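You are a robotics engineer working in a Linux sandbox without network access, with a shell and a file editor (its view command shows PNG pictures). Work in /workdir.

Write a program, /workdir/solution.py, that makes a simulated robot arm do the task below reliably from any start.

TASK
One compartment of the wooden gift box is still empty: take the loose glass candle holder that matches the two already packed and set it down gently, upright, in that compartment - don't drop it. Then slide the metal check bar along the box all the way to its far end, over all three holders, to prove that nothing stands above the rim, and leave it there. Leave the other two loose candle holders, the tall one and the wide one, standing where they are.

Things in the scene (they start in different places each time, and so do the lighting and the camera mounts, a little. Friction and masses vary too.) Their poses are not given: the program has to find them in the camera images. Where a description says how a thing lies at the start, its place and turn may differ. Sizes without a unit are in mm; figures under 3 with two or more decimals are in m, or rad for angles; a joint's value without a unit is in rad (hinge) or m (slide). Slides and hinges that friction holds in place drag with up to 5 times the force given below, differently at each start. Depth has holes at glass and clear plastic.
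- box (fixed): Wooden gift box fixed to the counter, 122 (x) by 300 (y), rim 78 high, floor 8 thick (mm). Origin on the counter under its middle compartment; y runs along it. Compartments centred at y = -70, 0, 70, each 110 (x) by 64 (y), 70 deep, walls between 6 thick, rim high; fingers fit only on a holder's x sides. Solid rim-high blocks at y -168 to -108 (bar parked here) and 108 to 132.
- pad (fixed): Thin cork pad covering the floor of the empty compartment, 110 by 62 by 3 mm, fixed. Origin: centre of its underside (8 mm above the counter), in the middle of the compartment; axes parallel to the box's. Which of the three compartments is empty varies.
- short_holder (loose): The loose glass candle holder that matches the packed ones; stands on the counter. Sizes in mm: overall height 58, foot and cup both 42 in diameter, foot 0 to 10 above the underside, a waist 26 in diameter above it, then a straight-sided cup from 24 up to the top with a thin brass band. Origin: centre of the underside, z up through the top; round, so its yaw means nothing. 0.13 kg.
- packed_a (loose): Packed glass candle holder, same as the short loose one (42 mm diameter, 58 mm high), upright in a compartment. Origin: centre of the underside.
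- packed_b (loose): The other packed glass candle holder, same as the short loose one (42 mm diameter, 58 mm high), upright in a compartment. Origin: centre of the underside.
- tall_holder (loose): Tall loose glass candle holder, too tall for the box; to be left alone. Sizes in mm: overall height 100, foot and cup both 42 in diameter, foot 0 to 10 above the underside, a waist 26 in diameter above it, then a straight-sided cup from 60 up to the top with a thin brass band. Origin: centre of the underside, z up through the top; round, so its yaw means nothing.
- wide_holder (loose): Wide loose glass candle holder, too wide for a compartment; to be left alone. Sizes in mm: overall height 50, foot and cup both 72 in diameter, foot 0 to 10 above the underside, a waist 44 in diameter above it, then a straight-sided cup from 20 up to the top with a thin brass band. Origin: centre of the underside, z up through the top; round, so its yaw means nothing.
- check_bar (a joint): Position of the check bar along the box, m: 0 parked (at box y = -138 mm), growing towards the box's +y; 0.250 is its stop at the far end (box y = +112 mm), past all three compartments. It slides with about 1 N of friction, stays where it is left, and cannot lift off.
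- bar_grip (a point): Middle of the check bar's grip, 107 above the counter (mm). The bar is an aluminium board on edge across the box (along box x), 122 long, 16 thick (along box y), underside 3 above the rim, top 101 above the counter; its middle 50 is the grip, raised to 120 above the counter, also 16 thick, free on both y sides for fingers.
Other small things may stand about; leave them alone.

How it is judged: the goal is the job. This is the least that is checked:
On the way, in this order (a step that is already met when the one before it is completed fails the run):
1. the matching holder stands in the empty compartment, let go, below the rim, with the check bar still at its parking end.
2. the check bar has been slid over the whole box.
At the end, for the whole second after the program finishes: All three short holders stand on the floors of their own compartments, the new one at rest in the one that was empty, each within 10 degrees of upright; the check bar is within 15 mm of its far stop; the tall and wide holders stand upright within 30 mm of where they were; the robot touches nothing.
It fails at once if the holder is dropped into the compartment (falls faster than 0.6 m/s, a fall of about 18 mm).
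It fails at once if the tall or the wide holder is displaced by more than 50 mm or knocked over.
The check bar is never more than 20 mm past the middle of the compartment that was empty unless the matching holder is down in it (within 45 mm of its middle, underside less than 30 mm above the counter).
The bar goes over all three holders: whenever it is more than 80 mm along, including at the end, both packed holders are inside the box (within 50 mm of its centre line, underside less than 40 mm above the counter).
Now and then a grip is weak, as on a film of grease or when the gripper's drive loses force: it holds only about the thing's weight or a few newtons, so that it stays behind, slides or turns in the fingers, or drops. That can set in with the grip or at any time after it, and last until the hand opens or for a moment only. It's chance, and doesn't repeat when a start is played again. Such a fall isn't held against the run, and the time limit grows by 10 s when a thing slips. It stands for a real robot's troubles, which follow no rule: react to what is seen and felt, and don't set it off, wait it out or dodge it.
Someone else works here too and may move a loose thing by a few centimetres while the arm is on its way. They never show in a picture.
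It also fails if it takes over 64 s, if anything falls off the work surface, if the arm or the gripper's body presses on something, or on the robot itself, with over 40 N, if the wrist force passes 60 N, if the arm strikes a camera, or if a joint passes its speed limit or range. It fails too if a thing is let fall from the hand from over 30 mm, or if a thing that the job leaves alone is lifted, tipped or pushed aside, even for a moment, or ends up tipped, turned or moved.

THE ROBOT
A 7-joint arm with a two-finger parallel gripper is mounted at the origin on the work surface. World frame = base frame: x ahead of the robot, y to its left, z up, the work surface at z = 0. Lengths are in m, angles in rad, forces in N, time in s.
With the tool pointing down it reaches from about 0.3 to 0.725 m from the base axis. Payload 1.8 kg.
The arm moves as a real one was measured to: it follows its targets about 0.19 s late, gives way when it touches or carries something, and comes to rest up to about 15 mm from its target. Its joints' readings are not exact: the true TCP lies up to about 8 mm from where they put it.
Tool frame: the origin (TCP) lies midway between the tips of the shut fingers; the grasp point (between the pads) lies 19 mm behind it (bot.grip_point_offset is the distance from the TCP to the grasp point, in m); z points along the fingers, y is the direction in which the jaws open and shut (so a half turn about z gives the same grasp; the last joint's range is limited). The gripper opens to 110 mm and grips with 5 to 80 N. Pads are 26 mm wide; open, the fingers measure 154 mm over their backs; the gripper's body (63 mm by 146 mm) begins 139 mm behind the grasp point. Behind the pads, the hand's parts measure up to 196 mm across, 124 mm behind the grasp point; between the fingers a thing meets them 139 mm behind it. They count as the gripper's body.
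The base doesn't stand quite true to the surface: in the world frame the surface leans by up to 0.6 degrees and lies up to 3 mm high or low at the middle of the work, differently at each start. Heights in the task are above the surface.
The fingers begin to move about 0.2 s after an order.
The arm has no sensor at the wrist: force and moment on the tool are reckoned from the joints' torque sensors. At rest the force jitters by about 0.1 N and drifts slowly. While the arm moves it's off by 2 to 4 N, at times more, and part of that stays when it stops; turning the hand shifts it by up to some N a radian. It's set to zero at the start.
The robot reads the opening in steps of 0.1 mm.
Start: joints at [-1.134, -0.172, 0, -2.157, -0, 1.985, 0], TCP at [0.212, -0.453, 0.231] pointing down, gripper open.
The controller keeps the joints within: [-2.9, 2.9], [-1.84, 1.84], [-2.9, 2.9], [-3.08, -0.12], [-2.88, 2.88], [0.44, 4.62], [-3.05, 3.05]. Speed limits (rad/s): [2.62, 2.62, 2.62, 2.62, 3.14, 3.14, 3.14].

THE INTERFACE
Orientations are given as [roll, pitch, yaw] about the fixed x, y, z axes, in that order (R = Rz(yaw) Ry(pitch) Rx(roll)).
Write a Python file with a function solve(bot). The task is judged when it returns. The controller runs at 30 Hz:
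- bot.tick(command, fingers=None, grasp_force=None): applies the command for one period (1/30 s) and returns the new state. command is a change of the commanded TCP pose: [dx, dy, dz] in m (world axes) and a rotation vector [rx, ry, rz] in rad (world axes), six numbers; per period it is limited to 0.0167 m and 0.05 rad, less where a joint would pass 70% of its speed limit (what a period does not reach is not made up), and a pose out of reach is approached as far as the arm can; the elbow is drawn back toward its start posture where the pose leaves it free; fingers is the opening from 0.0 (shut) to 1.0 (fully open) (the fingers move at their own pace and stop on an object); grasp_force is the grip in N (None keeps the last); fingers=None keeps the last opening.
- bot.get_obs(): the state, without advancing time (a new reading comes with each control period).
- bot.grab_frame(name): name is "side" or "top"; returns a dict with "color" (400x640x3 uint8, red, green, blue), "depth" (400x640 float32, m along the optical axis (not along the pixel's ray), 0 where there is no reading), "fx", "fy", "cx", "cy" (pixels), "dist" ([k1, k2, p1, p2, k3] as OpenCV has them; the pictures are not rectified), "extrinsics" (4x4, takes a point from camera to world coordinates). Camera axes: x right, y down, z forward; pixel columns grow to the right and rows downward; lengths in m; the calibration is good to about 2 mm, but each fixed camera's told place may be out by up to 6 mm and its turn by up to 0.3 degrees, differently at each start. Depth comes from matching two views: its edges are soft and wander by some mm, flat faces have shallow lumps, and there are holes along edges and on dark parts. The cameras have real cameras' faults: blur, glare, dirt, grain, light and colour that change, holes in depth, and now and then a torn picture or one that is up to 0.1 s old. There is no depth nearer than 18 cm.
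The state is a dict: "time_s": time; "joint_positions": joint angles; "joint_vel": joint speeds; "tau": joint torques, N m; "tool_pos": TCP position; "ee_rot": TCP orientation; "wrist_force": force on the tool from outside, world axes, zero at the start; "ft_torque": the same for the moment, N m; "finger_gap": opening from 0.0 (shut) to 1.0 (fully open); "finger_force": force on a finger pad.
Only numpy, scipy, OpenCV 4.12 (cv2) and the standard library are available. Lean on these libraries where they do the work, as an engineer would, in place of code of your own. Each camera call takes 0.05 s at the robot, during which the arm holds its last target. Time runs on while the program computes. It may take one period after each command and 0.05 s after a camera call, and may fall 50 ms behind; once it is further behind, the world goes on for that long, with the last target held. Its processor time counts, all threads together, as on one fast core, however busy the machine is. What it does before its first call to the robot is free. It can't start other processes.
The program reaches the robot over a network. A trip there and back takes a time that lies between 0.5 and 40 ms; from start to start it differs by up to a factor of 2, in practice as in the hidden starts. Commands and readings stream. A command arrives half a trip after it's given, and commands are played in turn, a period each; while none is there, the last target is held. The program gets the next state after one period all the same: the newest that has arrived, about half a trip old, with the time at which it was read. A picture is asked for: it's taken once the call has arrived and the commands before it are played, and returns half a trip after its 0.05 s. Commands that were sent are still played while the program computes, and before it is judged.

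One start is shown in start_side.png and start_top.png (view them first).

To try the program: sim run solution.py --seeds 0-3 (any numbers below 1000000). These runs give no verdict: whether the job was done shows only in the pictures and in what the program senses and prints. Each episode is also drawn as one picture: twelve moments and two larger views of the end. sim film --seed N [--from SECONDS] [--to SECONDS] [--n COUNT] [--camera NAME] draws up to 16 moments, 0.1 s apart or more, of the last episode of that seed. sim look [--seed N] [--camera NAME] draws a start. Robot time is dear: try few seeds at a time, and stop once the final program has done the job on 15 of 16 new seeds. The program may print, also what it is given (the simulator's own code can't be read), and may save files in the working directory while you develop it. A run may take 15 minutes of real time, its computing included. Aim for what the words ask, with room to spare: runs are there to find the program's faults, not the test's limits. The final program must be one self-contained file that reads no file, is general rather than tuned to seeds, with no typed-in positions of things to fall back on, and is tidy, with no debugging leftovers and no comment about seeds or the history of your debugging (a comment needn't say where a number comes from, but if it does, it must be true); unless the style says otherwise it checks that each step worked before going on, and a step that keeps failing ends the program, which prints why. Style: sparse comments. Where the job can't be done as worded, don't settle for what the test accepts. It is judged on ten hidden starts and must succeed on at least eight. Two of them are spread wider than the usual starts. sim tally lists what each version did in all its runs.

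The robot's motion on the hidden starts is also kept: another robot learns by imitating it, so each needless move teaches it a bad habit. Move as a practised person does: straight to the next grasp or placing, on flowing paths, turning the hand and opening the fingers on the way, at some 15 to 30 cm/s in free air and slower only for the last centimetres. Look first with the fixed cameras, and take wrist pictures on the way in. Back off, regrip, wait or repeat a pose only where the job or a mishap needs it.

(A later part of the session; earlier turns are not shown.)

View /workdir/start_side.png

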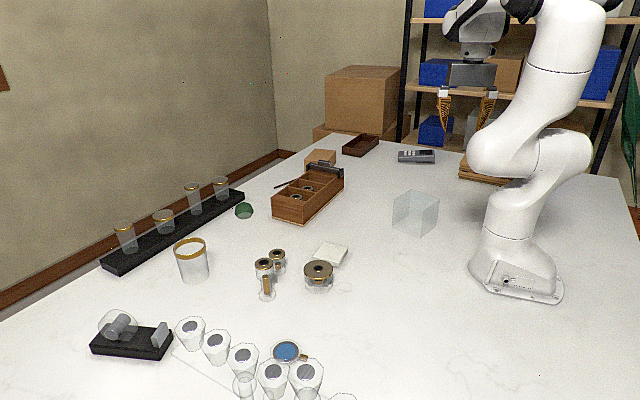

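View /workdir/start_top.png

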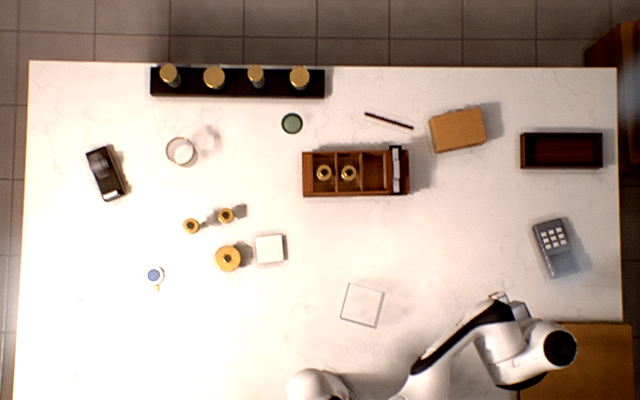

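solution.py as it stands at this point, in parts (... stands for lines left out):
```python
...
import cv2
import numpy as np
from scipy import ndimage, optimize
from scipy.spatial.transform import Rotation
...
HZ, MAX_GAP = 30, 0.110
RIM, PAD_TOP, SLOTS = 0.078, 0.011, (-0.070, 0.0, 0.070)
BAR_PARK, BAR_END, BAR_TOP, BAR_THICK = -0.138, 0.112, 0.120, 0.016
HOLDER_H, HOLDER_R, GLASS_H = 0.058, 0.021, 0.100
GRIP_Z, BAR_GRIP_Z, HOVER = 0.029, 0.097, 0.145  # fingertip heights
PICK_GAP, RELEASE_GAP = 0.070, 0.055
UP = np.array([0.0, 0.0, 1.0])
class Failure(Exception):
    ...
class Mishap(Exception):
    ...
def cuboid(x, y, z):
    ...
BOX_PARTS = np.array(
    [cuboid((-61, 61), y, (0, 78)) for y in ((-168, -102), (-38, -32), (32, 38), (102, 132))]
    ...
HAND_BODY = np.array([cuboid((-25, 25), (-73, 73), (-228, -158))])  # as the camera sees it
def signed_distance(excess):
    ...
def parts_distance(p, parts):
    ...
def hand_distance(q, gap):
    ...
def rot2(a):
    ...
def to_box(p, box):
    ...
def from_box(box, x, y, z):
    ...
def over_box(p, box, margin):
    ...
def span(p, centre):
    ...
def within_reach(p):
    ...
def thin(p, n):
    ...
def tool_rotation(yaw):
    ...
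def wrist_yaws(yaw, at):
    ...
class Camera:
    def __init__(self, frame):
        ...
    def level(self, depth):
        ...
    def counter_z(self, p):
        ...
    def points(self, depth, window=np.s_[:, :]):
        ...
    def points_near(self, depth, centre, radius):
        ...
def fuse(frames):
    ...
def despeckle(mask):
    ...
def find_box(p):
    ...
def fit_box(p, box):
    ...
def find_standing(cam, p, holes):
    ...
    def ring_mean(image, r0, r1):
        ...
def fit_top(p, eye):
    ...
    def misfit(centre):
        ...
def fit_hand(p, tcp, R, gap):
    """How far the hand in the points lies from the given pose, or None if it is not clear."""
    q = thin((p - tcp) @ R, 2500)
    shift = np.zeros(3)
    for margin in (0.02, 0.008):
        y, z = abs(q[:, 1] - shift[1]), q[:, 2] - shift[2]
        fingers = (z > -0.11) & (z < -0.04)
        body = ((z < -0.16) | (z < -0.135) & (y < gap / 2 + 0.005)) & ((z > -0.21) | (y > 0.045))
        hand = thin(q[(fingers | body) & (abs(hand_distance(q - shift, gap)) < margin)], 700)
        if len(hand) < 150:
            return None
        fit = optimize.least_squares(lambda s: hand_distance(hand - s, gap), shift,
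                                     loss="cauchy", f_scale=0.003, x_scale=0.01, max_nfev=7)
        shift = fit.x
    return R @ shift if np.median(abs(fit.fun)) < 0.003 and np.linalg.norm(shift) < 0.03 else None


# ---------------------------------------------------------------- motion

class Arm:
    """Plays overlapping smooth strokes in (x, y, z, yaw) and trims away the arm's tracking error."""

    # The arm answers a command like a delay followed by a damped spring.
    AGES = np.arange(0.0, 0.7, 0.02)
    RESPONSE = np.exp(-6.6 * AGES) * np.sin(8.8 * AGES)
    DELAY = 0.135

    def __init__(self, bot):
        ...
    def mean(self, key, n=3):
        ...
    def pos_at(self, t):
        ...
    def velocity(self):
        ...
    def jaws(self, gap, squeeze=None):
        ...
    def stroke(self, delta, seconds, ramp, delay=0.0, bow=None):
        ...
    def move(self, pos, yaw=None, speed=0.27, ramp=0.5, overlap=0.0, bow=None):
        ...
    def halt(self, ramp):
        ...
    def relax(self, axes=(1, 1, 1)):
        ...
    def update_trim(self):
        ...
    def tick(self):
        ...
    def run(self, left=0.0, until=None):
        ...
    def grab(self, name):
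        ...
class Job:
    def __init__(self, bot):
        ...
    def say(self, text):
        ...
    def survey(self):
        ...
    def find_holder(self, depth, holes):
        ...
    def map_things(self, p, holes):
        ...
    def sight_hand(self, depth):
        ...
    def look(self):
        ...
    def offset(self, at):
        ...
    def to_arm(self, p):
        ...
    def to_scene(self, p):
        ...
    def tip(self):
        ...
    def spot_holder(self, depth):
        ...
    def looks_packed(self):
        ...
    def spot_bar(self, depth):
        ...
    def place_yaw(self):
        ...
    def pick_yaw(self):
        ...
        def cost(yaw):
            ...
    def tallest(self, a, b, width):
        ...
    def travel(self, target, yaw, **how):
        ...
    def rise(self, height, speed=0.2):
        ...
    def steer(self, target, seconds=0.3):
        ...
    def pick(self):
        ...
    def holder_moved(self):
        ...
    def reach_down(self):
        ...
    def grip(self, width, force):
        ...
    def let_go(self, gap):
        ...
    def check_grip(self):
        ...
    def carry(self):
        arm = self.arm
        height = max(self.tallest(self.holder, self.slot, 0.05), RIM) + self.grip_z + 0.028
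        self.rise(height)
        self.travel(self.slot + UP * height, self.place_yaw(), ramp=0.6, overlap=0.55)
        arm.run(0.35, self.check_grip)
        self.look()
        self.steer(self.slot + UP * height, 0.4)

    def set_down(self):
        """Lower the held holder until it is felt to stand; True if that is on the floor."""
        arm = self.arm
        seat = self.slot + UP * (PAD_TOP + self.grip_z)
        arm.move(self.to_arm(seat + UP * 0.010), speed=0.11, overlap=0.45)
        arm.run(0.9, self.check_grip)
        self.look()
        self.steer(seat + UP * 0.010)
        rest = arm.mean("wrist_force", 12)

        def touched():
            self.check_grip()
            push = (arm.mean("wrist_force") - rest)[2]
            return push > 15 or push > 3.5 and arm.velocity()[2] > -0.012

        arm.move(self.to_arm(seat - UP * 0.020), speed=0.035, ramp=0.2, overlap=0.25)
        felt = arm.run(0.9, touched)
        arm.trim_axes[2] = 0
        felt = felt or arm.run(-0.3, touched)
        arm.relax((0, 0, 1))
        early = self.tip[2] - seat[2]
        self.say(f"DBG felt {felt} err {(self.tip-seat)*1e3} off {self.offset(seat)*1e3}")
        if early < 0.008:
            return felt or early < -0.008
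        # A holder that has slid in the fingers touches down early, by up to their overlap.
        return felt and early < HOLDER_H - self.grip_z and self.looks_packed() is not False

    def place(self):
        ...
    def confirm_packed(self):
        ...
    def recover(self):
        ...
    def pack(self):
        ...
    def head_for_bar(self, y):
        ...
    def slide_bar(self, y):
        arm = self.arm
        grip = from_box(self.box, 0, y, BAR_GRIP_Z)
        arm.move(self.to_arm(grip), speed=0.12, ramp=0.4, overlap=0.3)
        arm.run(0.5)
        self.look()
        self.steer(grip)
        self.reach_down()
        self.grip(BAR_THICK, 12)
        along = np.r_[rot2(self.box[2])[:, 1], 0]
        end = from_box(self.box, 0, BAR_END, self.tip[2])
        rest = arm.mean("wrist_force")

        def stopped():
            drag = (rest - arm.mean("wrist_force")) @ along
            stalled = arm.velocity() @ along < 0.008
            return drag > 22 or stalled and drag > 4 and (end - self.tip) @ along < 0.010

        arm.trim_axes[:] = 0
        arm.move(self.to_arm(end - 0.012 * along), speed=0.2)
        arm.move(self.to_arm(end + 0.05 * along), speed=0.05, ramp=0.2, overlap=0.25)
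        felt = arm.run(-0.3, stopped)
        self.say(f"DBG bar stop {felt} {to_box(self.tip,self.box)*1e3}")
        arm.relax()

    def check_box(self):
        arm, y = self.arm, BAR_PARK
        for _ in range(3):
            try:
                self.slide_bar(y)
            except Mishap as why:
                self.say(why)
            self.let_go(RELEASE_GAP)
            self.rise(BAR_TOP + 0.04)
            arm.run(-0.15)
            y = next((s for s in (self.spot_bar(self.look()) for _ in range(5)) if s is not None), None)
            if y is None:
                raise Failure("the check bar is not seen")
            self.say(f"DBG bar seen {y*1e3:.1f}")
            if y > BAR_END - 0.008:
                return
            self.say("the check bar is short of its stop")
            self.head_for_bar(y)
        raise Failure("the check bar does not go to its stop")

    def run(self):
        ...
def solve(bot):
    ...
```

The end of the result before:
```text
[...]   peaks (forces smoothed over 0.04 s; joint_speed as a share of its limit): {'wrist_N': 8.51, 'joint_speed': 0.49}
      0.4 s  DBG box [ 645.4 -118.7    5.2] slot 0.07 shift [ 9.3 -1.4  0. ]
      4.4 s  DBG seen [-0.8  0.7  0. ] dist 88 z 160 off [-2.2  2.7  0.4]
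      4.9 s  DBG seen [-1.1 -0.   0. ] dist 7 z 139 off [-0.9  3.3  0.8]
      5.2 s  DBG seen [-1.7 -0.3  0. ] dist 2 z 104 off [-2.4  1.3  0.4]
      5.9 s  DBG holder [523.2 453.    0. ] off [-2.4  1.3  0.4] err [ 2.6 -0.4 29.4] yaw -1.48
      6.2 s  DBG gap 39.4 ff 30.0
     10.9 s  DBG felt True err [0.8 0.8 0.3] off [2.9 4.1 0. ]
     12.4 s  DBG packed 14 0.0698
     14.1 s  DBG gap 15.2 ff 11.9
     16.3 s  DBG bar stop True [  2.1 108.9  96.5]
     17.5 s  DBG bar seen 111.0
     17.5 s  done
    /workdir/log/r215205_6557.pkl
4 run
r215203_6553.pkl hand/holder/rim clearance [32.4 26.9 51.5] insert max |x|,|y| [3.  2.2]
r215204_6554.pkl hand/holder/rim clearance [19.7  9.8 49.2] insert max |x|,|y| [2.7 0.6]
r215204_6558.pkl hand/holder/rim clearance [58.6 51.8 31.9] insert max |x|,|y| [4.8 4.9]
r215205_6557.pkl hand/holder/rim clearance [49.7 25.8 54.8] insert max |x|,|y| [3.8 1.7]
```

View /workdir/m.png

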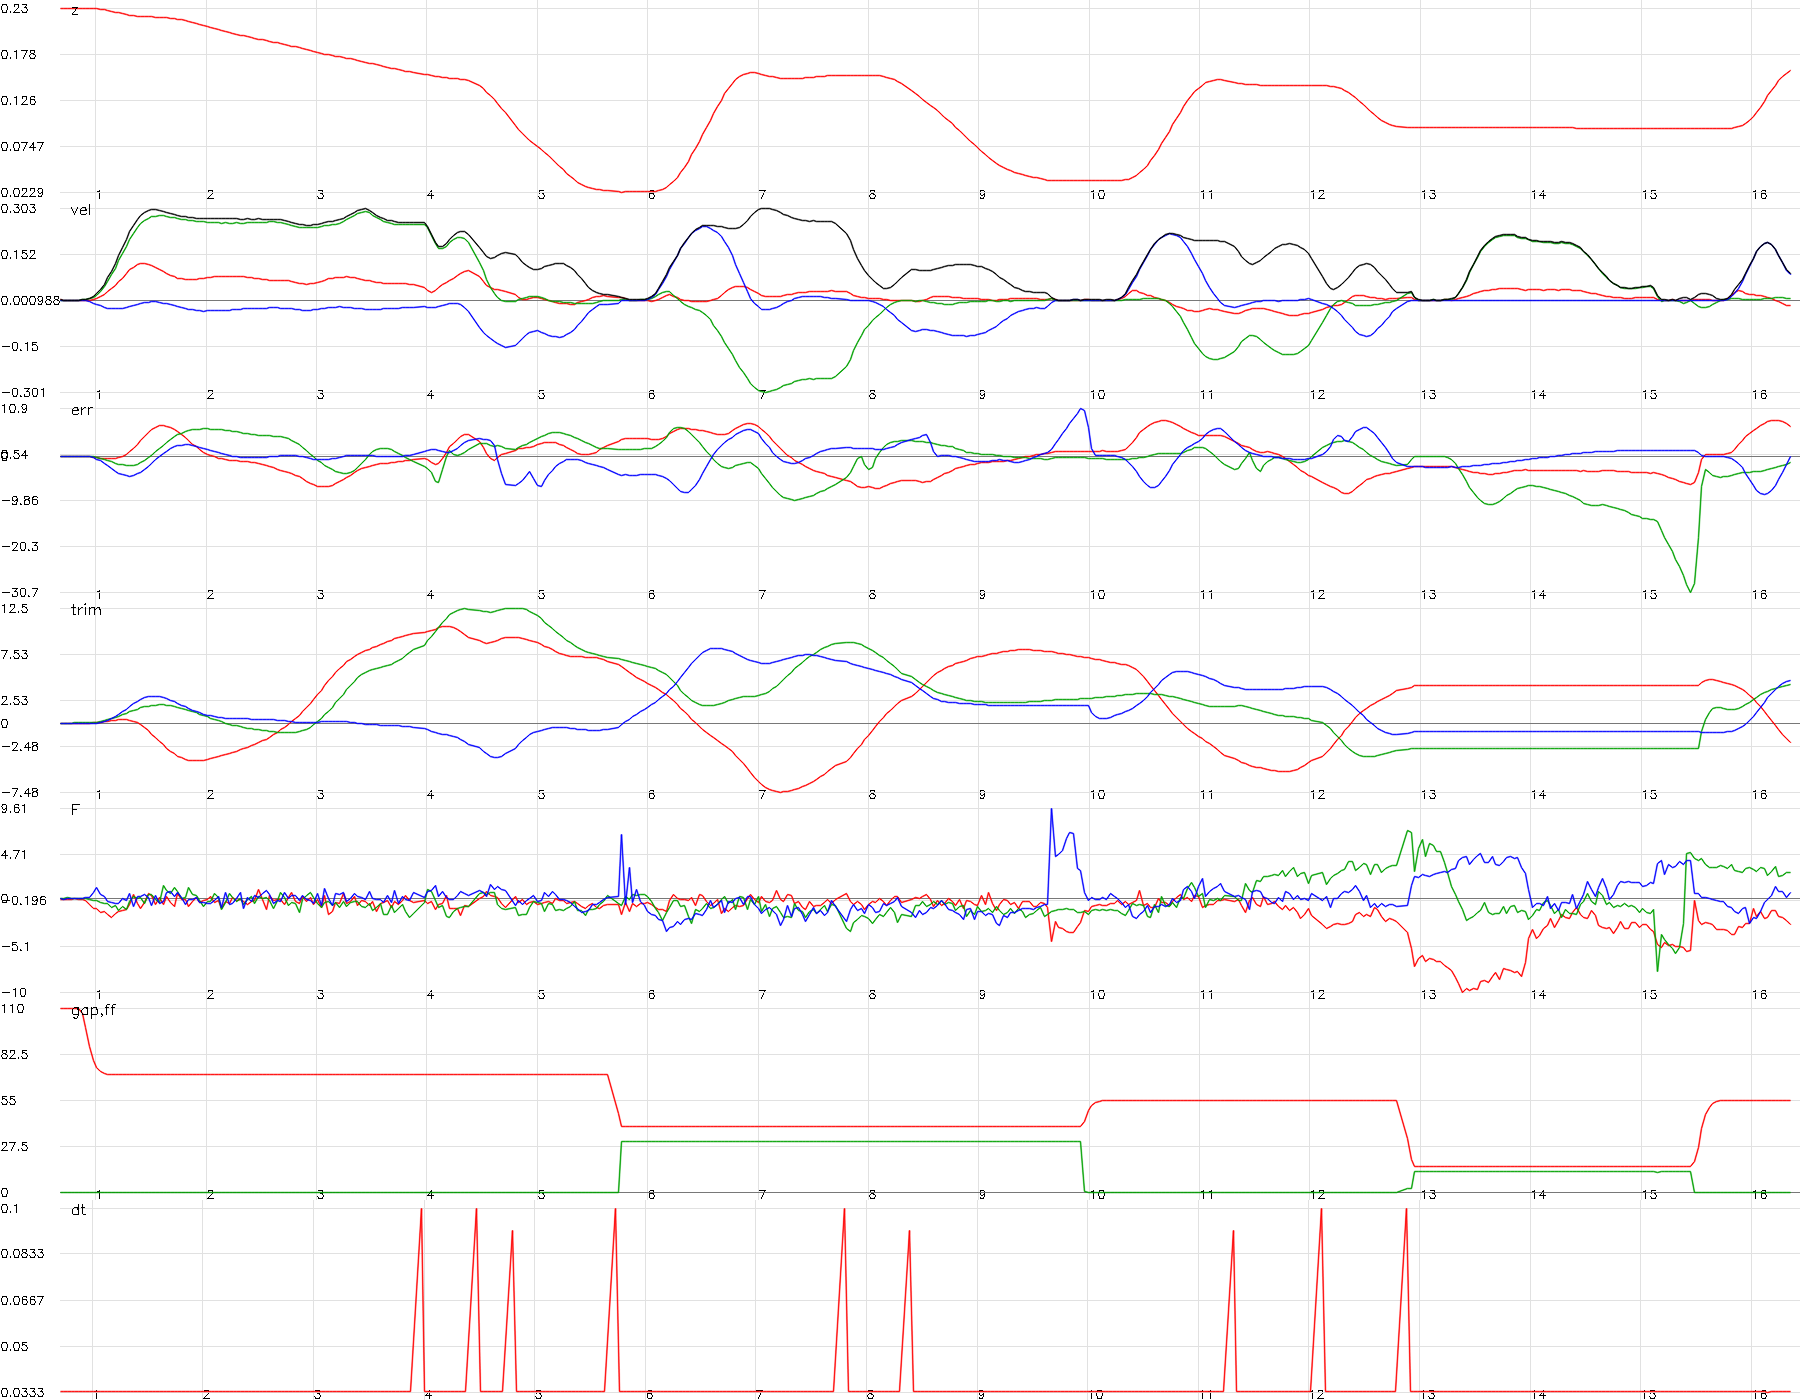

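```bash
cd /workdir; python3 - <<'E'
s=open('solution.py').read()
def rep(a,b,n=1):
    global s
    assert s.count(a)==n,(a,s.count(a))
    s=s.replace(a,b)
rep('''        self.rise(height)
        self.travel(self.slot + UP * height, self.place_yaw(), ramp=0.6, overlap=0.55)''','''        ahead = self.holder + 0.03 * (self.slot - self.holder) / span(self.slot, self.holder)
        crowded = self.tallest(self.holder, ahead, 0.045) > 0
        self.rise(height)
        self.travel(self.slot + UP * height, self.place_yaw(), ramp=0.6, overlap=0.35 if crowded else 0.55)''')
rep('''        felt = arm.run(-0.3, stopped)
''','''        arm.run(-0.3, stopped)
''')
rep('''            if y > BAR_END - 0.008:
                return
            self.say("the check bar is short of its stop")''','''            self.say(f"check bar seen {(y - BAR_PARK) * 1000:.0f} mm along")
            if y > BAR_END - 0.008:
                return''')
rep('''        if early < 0.008:
''','''        self.say(f"holder down, {early * 1000:+.0f} mm from the expected height")
        if early < 0.008:
''')
rep('''    # The arm answers a command like a delay followed by a damped spring.''','''    # The arm answers a command roughly like a delay followed by a damped spring.''')
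s=''.join(l for l in s.splitlines(True) if 'DBG' not in l)
open('solution.py','w').write(s)
E
sed -n '/^class Job/,$p' solution.py; awk 'length>120' solution.py; wc -l solution.py
```

```text
class Job:
    def __init__(self, bot):
        self.arm = Arm(bot)
        self.home = self.arm.pos
        self.sightings = []

    def say(self, text):
        print(f"{self.arm.time:5.1f} s  {text}")

    # ---- looking

    def survey(self):
        tops, sides = zip(*[(self.arm.grab("top"), self.arm.grab("side")) for _ in range(3)])
        self.top, self.side = Camera(tops[0]), Camera(sides[0])
        depth, holes = fuse(tops)
        side_depth, _ = fuse(sides)
        self.top.level(depth)
        self.side.level(side_depth)
        p = self.top.points(depth)
        from_top = fit_box(p, find_box(p))
        self.box = fit_box(self.side.points(side_depth), from_top)
        self.top_shift = np.r_[self.box[:2] - from_top[:2], 0]
        if np.linalg.norm(self.top_shift) > 0.035:
            raise Mishap("the cameras disagree about the box")
        self.box[2] = (self.box[2] + from_top[2]) / 2
        q = to_box(p[p[..., 2] > -0.02], from_top)
        filled = [np.mean(q[(abs(q[:, 0]) < 0.04) & (abs(q[:, 1] - y) < 0.014), 2] > 0.045) for y in SLOTS]
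        if not (min(filled) < 0.06 and np.median(filled) > 0.10):
            raise Mishap("no single empty compartment was seen")
        self.slot = from_box(self.box, 0, SLOTS[np.argmin(filled)], 0)
        self.sight_hand(side_depth)
        if not self.find_holder(depth, holes):
            raise Mishap("no short holder stands on the counter")

    def find_holder(self, depth, holes):
        p = self.top.points(depth) + self.top_shift
        loose = [t for t in find_standing(self.top, p, holes)
                 if abs(t[2] - HOLDER_H) < 0.014 and not over_box(t, self.box, 0) and within_reach(t)]
        if loose:
            self.holder = min(loose, key=lambda t: abs(t[2] - HOLDER_H)) * [1, 1, 0]
            self.map_things(p, holes)
        return bool(loose)

    def map_things(self, p, holes):
        """Points on everything but the holder; glass gives no depth, so it counts as tall."""
        rays = self.top.rays[despeckle(holes > 0.9)]
        glass = self.top.origin + self.top_shift + rays * (0.03 - self.top.origin[2]) / rays[:, 2:]
        glass[:, 2] = GLASS_H
        solid = p[despeckle(p[..., 2] > 0.018) & (p[..., 2] < 0.15)]
        things = np.vstack([solid, glass[~over_box(glass, self.box, 0.01)]])
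        self.things = things[span(things, self.holder) > 0.036]

    def sight_hand(self, depth):
        arm = self.arm
        tcp = arm.pos_at(arm.time - 0.05)
        R = Rotation.from_euler("xyz", arm.state["ee_rot"]).as_matrix()
        expected = self.to_scene(tcp)
        shift = fit_hand(self.side.points_near(depth, expected - 0.12 * R[:, 2], 0.16), expected, R, arm.gap)
        if shift is not None:
            self.sightings.append((tcp, self.offset(tcp) + shift, arm.velocity()))

    def look(self):
        depth = self.arm.grab("side")["depth"]
        self.sight_hand(depth)
        return depth

    def offset(self, at):
        """Camera minus arm coordinates: a weighted median that favours near and slow sightings."""
        if not self.sightings:
            return np.zeros(3)
        where, offsets, velocity = map(np.array, zip(*self.sightings))
        doubt = 0.002 ** 2 + (0.02 * np.linalg.norm(where - at, axis=1))[:, None] ** 2 + (0.03 * velocity) ** 2
        return np.quantile(offsets, 0.5, axis=0, weights=1 / doubt, method="inverted_cdf")

    def to_arm(self, p):
        return p + UP * self.side.counter_z(p) - self.offset(p)

    def to_scene(self, p):
        return p - UP * self.side.counter_z(p) + self.offset(p)

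    @property
    def tip(self):
        return self.to_scene(self.arm.pos)

    def spot_holder(self, depth):
        p = self.side.points_near(depth, self.holder + UP * HOLDER_H, 0.09)
        p = p[(abs(p[:, 2] - HOLDER_H) < 0.0065) & ~over_box(p, self.box, 0.012)]
        top = fit_top(p, self.side.origin)
        if top is None or top[2] < HOLDER_H - 0.004 or (span(self.things, top) < 0.015).sum() > 10:
            return None
        return top * [1, 1, 0]

    def looks_packed(self):
        """Whether the side camera shows a holder's top below the rim; None if it cannot tell."""
        for _ in range(3):
            p = self.side.points_near(self.look(), self.slot + UP * RIM, 0.05)
            x, y, z = to_box(p, np.r_[self.slot[:2], self.box[2]]).T
            z = z[(abs(x) < 0.016) & (y > -0.018) & (y < 0.008) & (z < 0.105)]
            if len(z) < 4:
                return None
            if abs(np.median(z) - PAD_TOP - HOLDER_H) < 0.008:
                return True
        return False

    def spot_bar(self, depth):
        q = to_box(self.side.points_near(depth, from_box(self.box, 0, -0.018, 0.1), 0.18), self.box)
        y = q[(abs(q[:, 0]) < 0.05) & (q[:, 2] > 0.088) & (q[:, 2] < 0.116), 1]
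        if len(y) < 25:
            return None
        return np.median(y) - np.sign(to_box(self.side.origin, self.box)[1]) * BAR_THICK / 2

    # ---- planning

    def place_yaw(self):
        return min(wrist_yaws(self.box[2] - np.pi / 2, self.slot), key=lambda y: abs(y - self.arm.goal[3]))

    def pick_yaw(self):
        near = self.things[span(self.things, self.holder) < 0.12]
        thick = np.interp(near[:, 2] - GRIP_Z, [0.04, 0.08], [0.022, 0.040])
        preferred = self.place_yaw()

        def cost(yaw):
            q = abs((near[:, :2] - self.holder[:2]) @ rot2(yaw))
            room = signed_distance(np.c_[q[:, 0] - 0.013, q[:, 1] - PICK_GAP / 2 - thick]).min(initial=1)
            return abs(yaw - preferred) + 150 * max(0.015 - room, 0)

        options = [y for a in np.radians(np.arange(0, 180, 10)) for y in wrist_yaws(preferred + a, self.holder)]
        return min(options, key=cost)

    def tallest(self, a, b, width):
        way = (b - a)[:2]
        along = np.clip((self.things[:, :2] - a[:2]) @ way / (way @ way + 1e-9), 0, 1)
        beside = np.linalg.norm(self.things[:, :2] - a[:2] - np.outer(along, way), axis=1) < width
        return np.sort(np.r_[np.zeros(8), self.things[beside, 2]])[-8]

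    def travel(self, target, yaw, **how):
        """A free-air move, bowed outward if the straight line passes too near the base."""
        target = self.to_arm(target)
        middle = (self.arm.goal[:3] + target) * [0.5, 0.5, 0]
        self.arm.move(target, yaw, bow=middle * max(0.35 / np.linalg.norm(middle) - 1, 0), **how)

    def rise(self, height, speed=0.2):
        here = self.to_scene(self.arm.goal[:3])
        self.arm.move(self.arm.goal[:3] + UP * max(height - here[2], 0), speed=speed, ramp=0.4)

    def steer(self, target, seconds=0.3):
        """Bend the queued strokes so that they end at the target."""
        self.arm.stroke(self.to_arm(target) - self.arm.goal[:3], seconds / 2, seconds / 2)

    # ---- the holder

    def pick(self):
        arm = self.arm
        arm.jaws(PICK_GAP)
        self.travel(self.holder + UP * HOVER, self.pick_yaw(), ramp=0.7, overlap=0.3)
        arm.run(0.55)
        if self.holder_moved():
            arm.move(self.to_arm(self.holder + UP * HOVER), self.pick_yaw(), overlap=arm.left)
        else:
            self.steer(self.holder + UP * HOVER, 0.5)
        arm.move(self.to_arm(self.holder + UP * GRIP_Z), speed=0.15, ramp=0.6, overlap=0.55)
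        for left in (0.95, 0.65):
            arm.run(left)
            if self.holder_moved():
                arm.halt(0.15)
                clear = max(self.tallest(self.tip, self.holder, 0.08), HOLDER_H) + 0.015
                over = self.to_arm(self.holder + UP * clear)
                arm.move(np.r_[over[:2], max(over[2], arm.goal[2])], self.pick_yaw(), ramp=0.3, overlap=0.15)
                arm.move(self.to_arm(self.holder + UP * GRIP_Z), speed=0.13, overlap=0.25)
                break
            self.steer(self.holder + UP * GRIP_Z)
        self.reach_down()
        self.grip(2 * HOLDER_R - 0.002, 30)
        self.grip_z = self.tip[2]

    def holder_moved(self):
        seen = self.spot_holder(self.look())
        if seen is None:
            return False
        moved = span(seen, self.holder) > 0.010
        self.holder = seen if moved else (self.holder + 2 * seen) / 3
        if moved:
            self.say("the holder has been moved")
        return moved

    def reach_down(self):
        arm = self.arm
        rest = arm.mean("wrist_force", 10)
        if arm.run(0, lambda: (arm.mean("wrist_force") - rest)[2] > 7):
            arm.relax((0, 0, 1))
            raise Mishap("the fingers met something on the way down")

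    def grip(self, width, force):
        arm = self.arm
        for _ in range(3):
            arm.jaws(0, force)
            arm.run(-0.2)
            self.look()
            firm = arm.run(-0.7, lambda: arm.state["finger_force"] > 0.7 * force)
            if abs(arm.gap - width) > 0.005:
                raise Mishap("the fingers did not close on it")
            if firm:
                return
            self.say("the grip is weak")
            self.let_go(width + 0.025)
            arm.run(-0.1)
        raise Failure("the grip stays weak")

    def let_go(self, gap):
        arm = self.arm
        free = min(arm.gap + 0.005, gap - 0.005)
        arm.jaws(gap)
        if not arm.run(-1.5, lambda: arm.gap > free):
            raise Failure("the fingers do not open")
        arm.trim_axes[:] = 1

    def check_grip(self):
        arm = self.arm
        if arm.gap < 2 * HOLDER_R - 0.008 or arm.mean("finger_force", 5) < 0.1:
            arm.halt(0.1)
            raise Mishap("the holder slipped out of the fingers")

    def carry(self):
        arm = self.arm
        height = max(self.tallest(self.holder, self.slot, 0.05), RIM) + self.grip_z + 0.028
        ahead = self.holder + 0.03 * (self.slot - self.holder) / span(self.slot, self.holder)
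        crowded = self.tallest(self.holder, ahead, 0.045) > 0
        self.rise(height)
        self.travel(self.slot + UP * height, self.place_yaw(), ramp=0.6, overlap=0.35 if crowded else 0.55)
        arm.run(0.35, self.check_grip)
        self.look()
        self.steer(self.slot + UP * height, 0.4)

    def set_down(self):
        """Lower the held holder until it is felt to stand; True if that is on the floor."""
        arm = self.arm
        seat = self.slot + UP * (PAD_TOP + self.grip_z)
        arm.move(self.to_arm(seat + UP * 0.010), speed=0.11, overlap=0.45)
        arm.run(0.9, self.check_grip)
        self.look()
        self.steer(seat + UP * 0.010)
        rest = arm.mean("wrist_force", 12)

        def touched():
            self.check_grip()
            push = (arm.mean("wrist_force") - rest)[2]
            return push > 15 or push > 3.5 and arm.velocity()[2] > -0.012

        arm.move(self.to_arm(seat - UP * 0.020), speed=0.035, ramp=0.2, overlap=0.25)
        felt = arm.run(0.9, touched)
        arm.trim_axes[2] = 0
        felt = felt or arm.run(-0.3, touched)
        arm.relax((0, 0, 1))
        early = self.tip[2] - seat[2]
        self.say(f"holder down, {early * 1000:+.0f} mm from the expected height")
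        if early < 0.008:
            return felt or early < -0.008
        # A holder that has slid in the fingers touches down early, by up to their overlap.
        return felt and early < HOLDER_H - self.grip_z and self.looks_packed() is not False

    def place(self):
        for _ in range(3):
            if self.set_down():
                return self.let_go(RELEASE_GAP)
            self.say("the holder did not reach the floor")
            self.arm.trim_axes[:] = 1
            self.rise(HOVER)
            self.arm.run(-0.1, self.check_grip)
            self.look()
            self.steer(self.slot + UP * HOVER)
        raise Failure("the holder does not go into its compartment")

    def confirm_packed(self):
        self.rise(BAR_TOP + 0.022, 0.18)
        self.arm.run(0.5)
        self.head_for_bar(BAR_PARK)
        self.arm.run(self.arm.left - 0.75)
        if self.looks_packed() is False:
            self.arm.halt(0.3)
            raise Mishap("the holder is not seen standing in its compartment")

    def recover(self):
        """Find the holder again after a mishap; True if it stands in its compartment."""
        arm = self.arm
        lost_at = self.tip
        if arm.gap > 0.015 and arm.fingers == 0:
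            self.let_go(max(RELEASE_GAP, arm.gap + 0.012))
        arm.trim_axes[:] = 1
        self.rise(HOVER)
        if span(lost_at, self.holder) < 0.08:
            arm.run(0.1)
            for _ in range(3):
                seen = self.spot_holder(self.look())
                if seen is not None:
                    self.holder = seen
                    return False
        bearing = max(np.arctan2(lost_at[1], lost_at[0]) - 0.8, np.arctan2(self.home[1], self.home[0]))
        for aside in (np.r_[0.42 * rot2(bearing)[:, 0], 0.2], self.home):
            self.travel(aside, np.arctan2(aside[1], aside[0]) - 1.2, overlap=0.4)
            arm.run(-0.1)
            depth, holes = fuse([arm.grab("top") for _ in range(4)])
            self.look()
            p = self.top.points(depth) + self.top_shift
            for top in find_standing(self.top, p, holes):
                x, y, z = to_box(top, np.r_[self.slot[:2], self.box[2]])
                if abs(x) < 0.04 and abs(y) < 0.02 and abs(z - PAD_TOP - HOLDER_H) < 0.01:
                    return True
            if self.find_holder(depth, holes):
                return False
        raise Failure("the holder is not found standing on the counter")

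    def pack(self):
        for _ in range(4):
            try:
                self.pick()
                self.carry()
                self.place()
                return self.confirm_packed()
            except Mishap as why:
                self.say(why)
                if self.recover():
                    return self.head_for_bar(BAR_PARK)
        raise Failure("the holder could not be packed in four tries")

    # ---- the bar

    def head_for_bar(self, y):
        above = from_box(self.box, 0, y, BAR_TOP + 0.022)
        yaw = min(wrist_yaws(self.box[2], above), key=lambda a: abs(a - self.arm.goal[3]) + 0.3 * abs(a))
        self.arm.jaws(RELEASE_GAP)
        self.travel(above, yaw, ramp=0.4, overlap=0.5)

    def slide_bar(self, y):
        arm = self.arm
        grip = from_box(self.box, 0, y, BAR_GRIP_Z)
        arm.move(self.to_arm(grip), speed=0.12, ramp=0.4, overlap=0.3)
        arm.run(0.5)
        self.look()
        self.steer(grip)
        self.reach_down()
        self.grip(BAR_THICK, 12)
        along = np.r_[rot2(self.box[2])[:, 1], 0]
        end = from_box(self.box, 0, BAR_END, self.tip[2])
        rest = arm.mean("wrist_force")

        def stopped():
            drag = (rest - arm.mean("wrist_force")) @ along
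            stalled = arm.velocity() @ along < 0.008
            return drag > 22 or stalled and drag > 4 and (end - self.tip) @ along < 0.010

        arm.trim_axes[:] = 0
        arm.move(self.to_arm(end - 0.012 * along), speed=0.2)
        arm.move(self.to_arm(end + 0.05 * along), speed=0.05, ramp=0.2, overlap=0.25)
        arm.run(-0.3, stopped)
        arm.relax()

    def check_box(self):
        arm, y = self.arm, BAR_PARK
        for _ in range(3):
            try:
                self.slide_bar(y)
            except Mishap as why:
                self.say(why)
            self.let_go(RELEASE_GAP)
            self.rise(BAR_TOP + 0.04)
            arm.run(-0.15)
            y = next((s for s in (self.spot_bar(self.look()) for _ in range(5)) if s is not None), None)
            if y is None:
                raise Failure("the check bar is not seen")
            self.say(f"check bar seen {(y - BAR_PARK) * 1000:.0f} mm along")
            if y > BAR_END - 0.008:
                return
            self.head_for_bar(y)
        raise Failure("the check bar does not go to its stop")

    def run(self):
        for tries_left in reversed(range(5)):
            try:
                self.survey()
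                break
            except Mishap as why:
                if not tries_left:
                    raise Failure(why)
        self.pack()
        self.check_box()


def solve(bot):
    job = Job(bot)
    try:
        job.run()
        job.say("done: holder packed, check bar at its far stop")
    except Failure as why:
        job.say(f"gave up: {why}")
750 solution.py
```

```bash
cd /workdir; sim run solution.py --seeds 100-107 > f1.txt; grep -v printed f1.txt | sed 's/(forces smoothed.*limit)//' | cut -c1-200
```

```text
seed 100: ran (17.17 s, 0.32 s of it while the program computed)
  peaks : {'wrist_N': 11.62, 'joint_speed': 0.49}
      9.1 s  holder down, -0 mm from the expected height
     15.9 s  check bar seen 248 mm along
     15.9 s  done: holder packed, check bar at its far stop
seed 101: ran (18.11 s, 0.29 s of it while the program computed)
  peaks : {'wrist_N': 10.53, 'joint_speed': 0.45}
     10.1 s  holder down, -1 mm from the expected height
     16.8 s  check bar seen 248 mm along
     16.8 s  done: holder packed, check bar at its far stop
seed 102: ran (18.97 s, 0.33 s of it while the program computed)
  peaks : {'wrist_N': 9.43, 'joint_speed': 0.43}; upsets: ['short_holder was moved 26 mm at 3.6 s']
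      4.0 s  the holder has been moved
     11.0 s  holder down, +0 mm from the expected height
     17.7 s  check bar seen 248 mm along
     17.7 s  done: holder packed, check bar at its far stop
seed 103: ran (17.56 s, 0.3 s of it while the program computed)
  peaks : {'wrist_N': 9.68, 'joint_speed': 0.49}; upsets: ['short_holder was moved 18 mm at 3.4 s']
      3.8 s  the holder has been moved
      9.6 s  holder down, -1 mm from the expected height
     16.3 s  check bar seen 247 mm along
     16.3 s  done: holder packed, check bar at its far stop
seed 104: ran (17.16 s, 0.3 s of it while the program computed)
  peaks : {'wrist_N': 8.16, 'joint_speed': 0.45}
      9.4 s  holder down, +0 mm from the expected height
     15.9 s  check bar seen 250 mm along
     15.9 s  done: holder packed, check bar at its far stop
seed 105: ran (19.27 s, 0.3 s of it while the program computed)
  peaks : {'wrist_N': 8.24, 'joint_speed': 0.5}; upsets: ['short_holder was moved 29 mm at 3.9 s']
      4.0 s  the holder has been moved
     11.3 s  holder down, +1 mm from the expected height
     18.0 s  check bar seen 250 mm along
     18.0 s  done: holder packed, check bar at its far stop
seed 106: ran (18.47 s, 0.34 s of it while the program computed)
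  peaks : {'wrist_N': 9.19, 'joint_speed': 0.44}
     10.5 s  holder down, -2 mm from the expected height
     17.2 s  check bar seen 247 mm along
     17.2 s  done: holder packed, check bar at its far stop
seed 107: ran (18.26 s, 0.29 s of it while the program computed)
  peaks : {'wrist_N': 8.93, 'joint_speed': 0.47}
     10.3 s  holder down, -1 mm from the expected height
     17.0 s  check bar seen 249 mm along
     17.0 s  done: holder packed, check bar at its far stop
seed 100 drawn, picture: /workdir/pics/film_50_100.png
seed 101 drawn, picture: /workdir/pics/film_50_101.png
seed 102 drawn, picture: /workdir/pics/film_50_102.png
seed 103 drawn, picture: /workdir/pics/film_50_103.png
seed 104 drawn, picture: /workdir/pics/film_50_104.png
seed 105 drawn, picture: /workdir/pics/film_50_105.png
seed 106 drawn, picture: /workdir/pics/film_50_106.png
seed 107 drawn, picture: /workdir/pics/film_50_107.png
8 run
```

```bash
cd /workdir; sim run solution.py --seeds 108-115 > f2.txt; grep -v -e printed -e drawn f2.txt | sed 's/(forces smoothed.*limit)//' | cut -c1-200
python3 - <<'E'
import cv2,glob,numpy as np
for name,rg in (('m.png',range(100,108)),('m2.png',range(108,116))):
    T=[]
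    for s in rg:
        im=cv2.imread(glob.glob('pics/film_*_%d.png'%s)[0]); a=im[675:]
        t=np.hstack([cv2.resize(a[100:340,110:480],None,fx=1.4,fy=1.4),cv2.resize(a[140:380,740:1040],None,fx=1.4,fy=1.4)]); cv2.putText(t,str(s),(5,20),0,.7,(0,0,255),2); T.append(t)
    cv2.imwrite(name,np.vstack([np.hstack(T[i:i+2]) for i in range(0,8,2)]))
E
```

View /workdir/m.png

View /workdir/m2.png

```text
seed 108: ran (18.13 s, 0.32 s of it while the program computed)
  peaks : {'wrist_N': 10.4, 'joint_speed': 0.46}; upsets: ['short_holder was moved 27 mm at 3.4 s']
      3.8 s  the holder has been moved
     10.2 s  holder down, +1 mm from the expected height
     16.8 s  check bar seen 248 mm along
     16.8 s  done: holder packed, check bar at its far stop
seed 109: ran (17.37 s, 0.31 s of it while the program computed)
  peaks : {'wrist_N': 10.87, 'joint_speed': 0.48}
      9.4 s  holder down, +1 mm from the expected height
     16.1 s  check bar seen 249 mm along
     16.1 s  done: holder packed, check bar at its far stop
seed 110: ran (18.19 s, 0.3 s of it while the program computed)
  peaks : {'wrist_N': 10.53, 'joint_speed': 0.44}
     10.1 s  holder down, -0 mm from the expected height
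     16.9 s  check bar seen 248 mm along
     16.9 s  done: holder packed, check bar at its far stop
seed 111: ran (17.85 s, 0.32 s of it while the program computed)
  peaks : {'wrist_N': 11.73, 'joint_speed': 0.45}
      9.8 s  holder down, -1 mm from the expected height
     16.5 s  check bar seen 248 mm along
     16.5 s  done: holder packed, check bar at its far stop
seed 112: ran (18.79 s, 0.32 s of it while the program computed)
  peaks : {'wrist_N': 12.79, 'joint_speed': 0.45}
     10.6 s  holder down, -2 mm from the expected height
     17.5 s  check bar seen 249 mm along
     17.5 s  done: holder packed, check bar at its far stop
seed 113: ran (16.23 s, 0.3 s of it while the program computed)
  peaks : {'wrist_N': 10.7, 'joint_speed': 0.53}
      8.3 s  holder down, +0 mm from the expected height
     14.9 s  check bar seen 249 mm along
     14.9 s  done: holder packed, check bar at its far stop
seed 114: ran (16.12 s, 0.33 s of it while the program computed)
  peaks : {'wrist_N': 8.61, 'joint_speed': 0.48}
      8.4 s  holder down, +1 mm from the expected height
     14.8 s  check bar seen 250 mm along
     14.8 s  done: holder packed, check bar at its far stop
seed 115: ran (16.55 s, 0.28 s of it while the program computed)
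  peaks : {'wrist_N': 9.51, 'joint_speed': 0.43}
      8.6 s  holder down, +0 mm from the expected height
     15.2 s  check bar seen 249 mm along
     15.2 s  done: holder packed, check bar at its far stop
8 run
```

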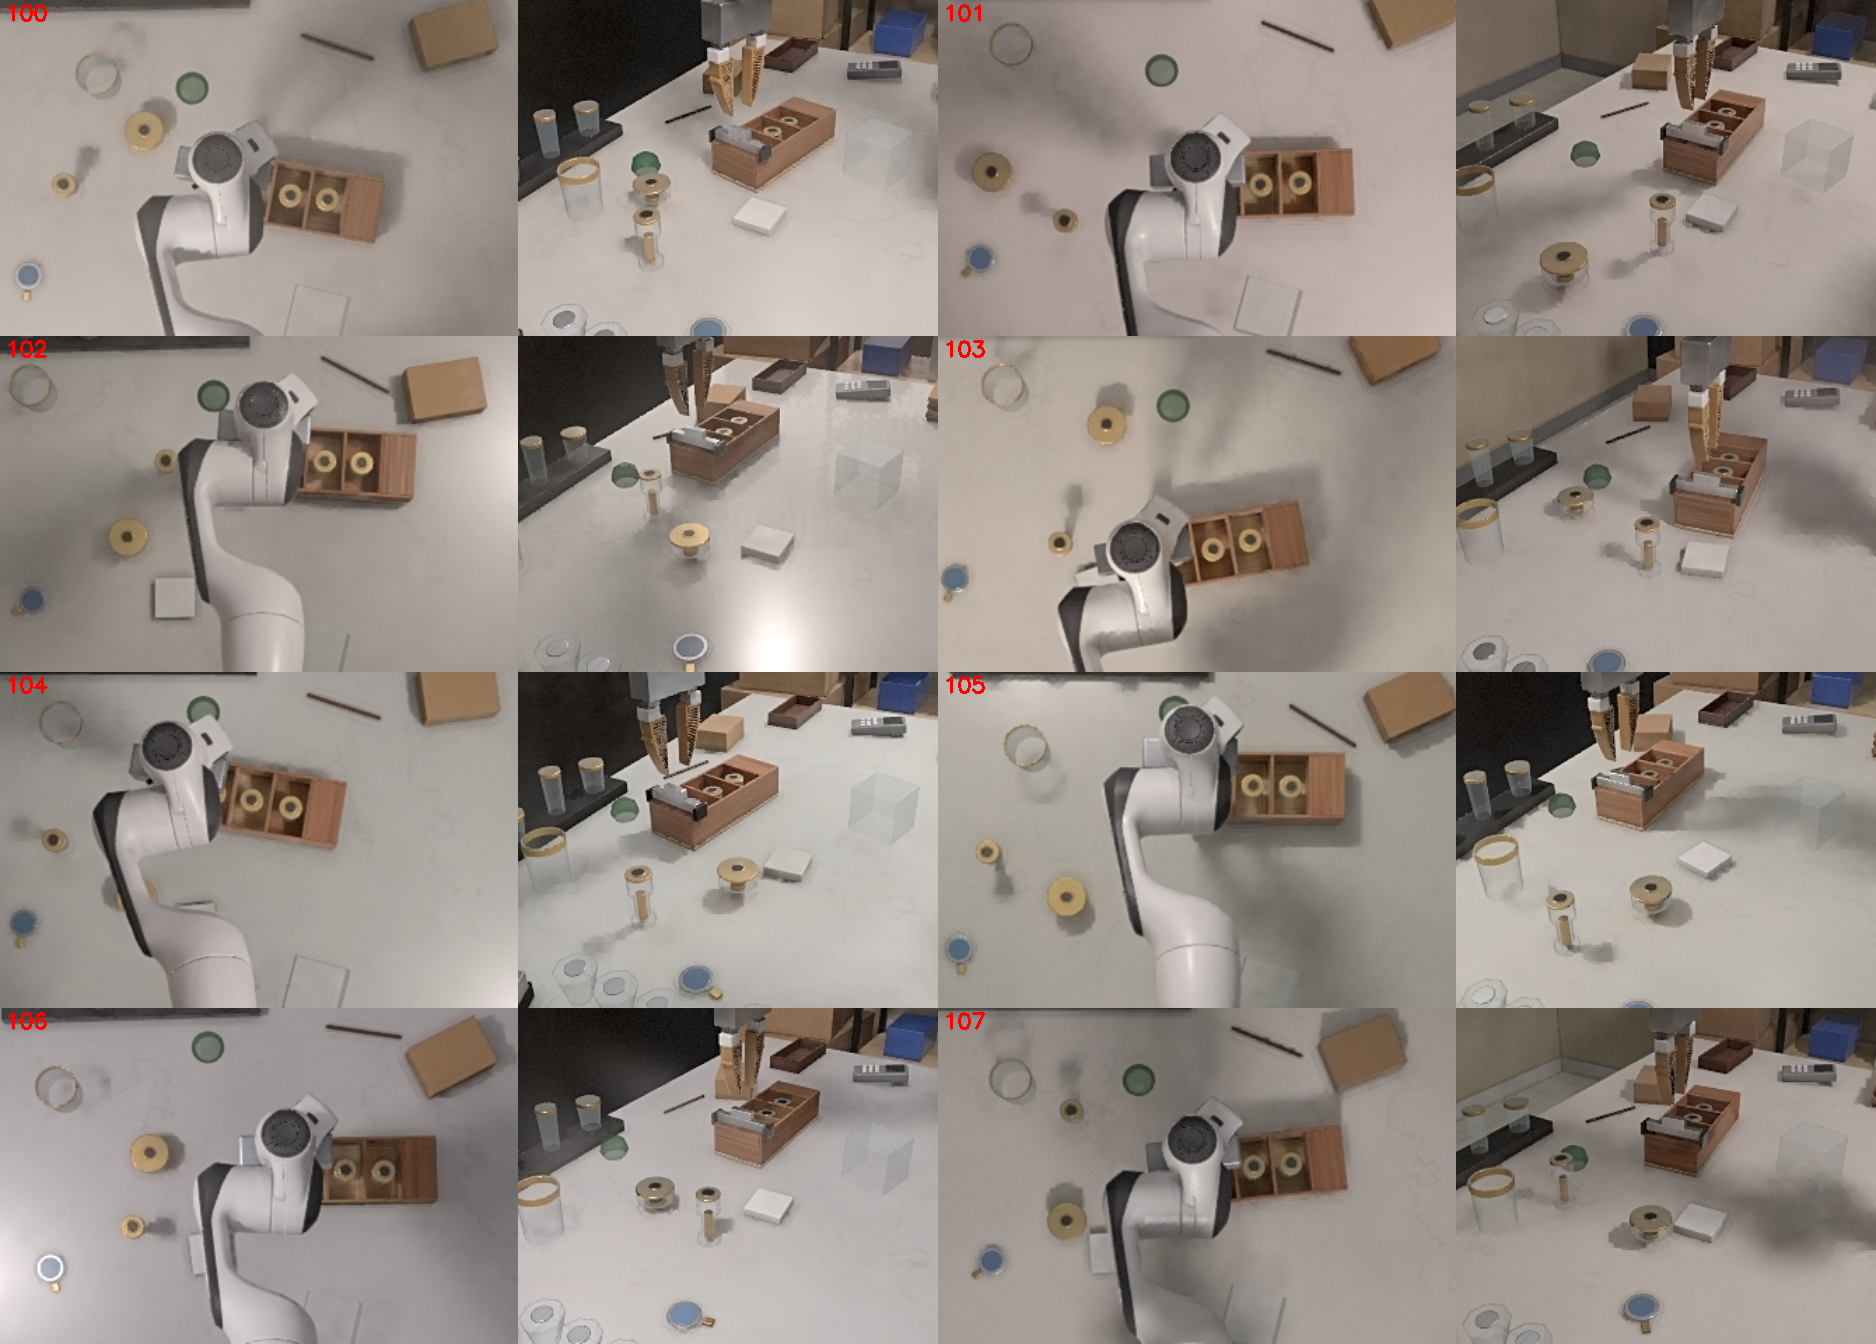

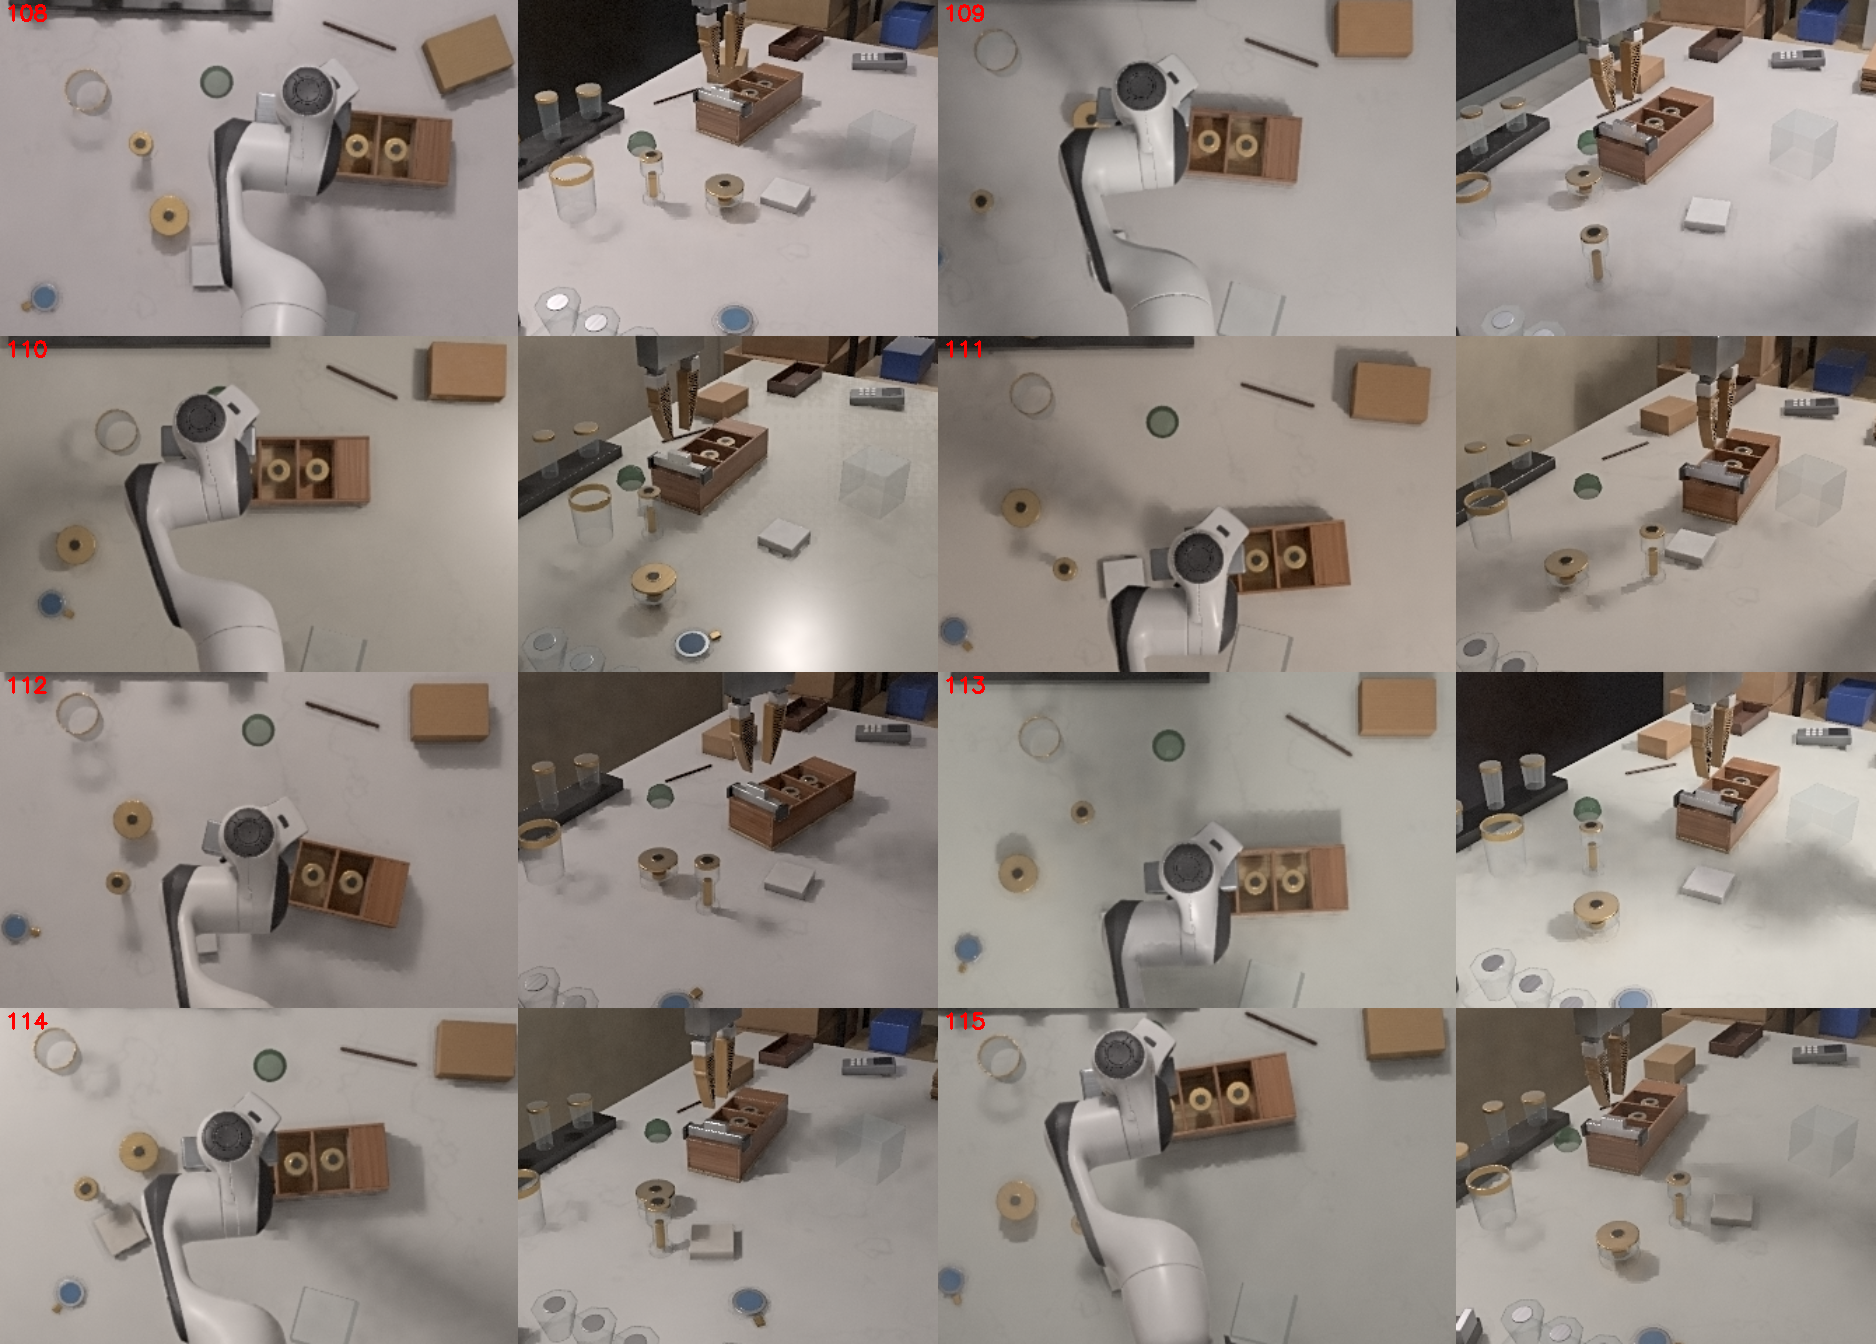

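```bash
cd /workdir; sim tally solution.py; rm -rf data log __pycache__ cap.py probe.py dev*.py f_*.py perc.py u.py v.py pl.py clr.py *.txt m*.png; grep -n -i -e dbg -e "open(" -e "#" solution.py; ls
```

```text
version 1, cap.py: 12 runs, on seeds 0-11; peak wrist force 0 N, highest fall 0 mm, largest shift of a thing to be left alone 0 mm
version 2, probe.py: 1 runs, on seeds 0; peak wrist force 2 N, highest fall 0 mm, largest shift of a thing to be left alone 0 mm
version 3, dev.py: 1 runs, on seeds 0; peak wrist force 12 N, highest fall 0 mm, largest shift of a thing to be left alone 0 mm
version 4, dev.py: 6 runs, on seeds 1-6; peak wrist force 12 N, highest fall 0 mm, largest shift of a thing to be left alone 0 mm
version 5, devdrop.py: 3 runs, on seeds 6-8; peak wrist force 3 N, highest fall 106 mm, largest shift of a thing to be left alone 0 mm
version 6, dev.py: 12 runs, on seeds 9-20; peak wrist force 12 N, highest fall 0 mm, largest shift of a thing to be left alone 0 mm
version 7, f_AD.py: 1 runs, on seeds 12; peak wrist force 9 N, highest fall 0 mm, largest shift of a thing to be left alone 0 mm
version 8, f_BC.py: 1 runs, on seeds 21; peak wrist force 13 N, highest fall 0 mm, largest shift of a thing to be left alone 0 mm
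version 9, f_E.py: 1 runs, on seeds 22; peak wrist force 8 N, highest fall 9 mm, largest shift of a thing to be left alone 0 mm
version 10, dev.py: 4 runs, on seeds 23-26; peak wrist force 10 N, highest fall 0 mm, largest shift of a thing to be left alone 0 mm
version 11, solution.py as it stands: 16 runs, on seeds 100-115; peak wrist force 13 N, highest fall 0 mm, largest shift of a thing to be left alone 0 mm
17:GRIP_Z, BAR_GRIP_Z, HOVER = 0.029, 0.097, 0.145  # fingertip heights
30:# ---------------------------------------------------------------- geometry
43:HAND_BODY = np.array([cuboid((-25, 25), (-73, 73), (-228, -158))])  # as the camera sees it
99:# ---------------------------------------------------------------- perception
253:# ---------------------------------------------------------------- motion
258:    # The arm answers a command roughly like a delay followed by a damped spring.
355:# ---------------------------------------------------------------- the job
366:    # ---- looking
468:    # ---- planning
506:    # ---- the holder
614:        # A holder that has slid in the fingers touches down early, by up to their overlap.
681:    # ---- the bar
pics
solution.py
start_side.png
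start_top.png
```

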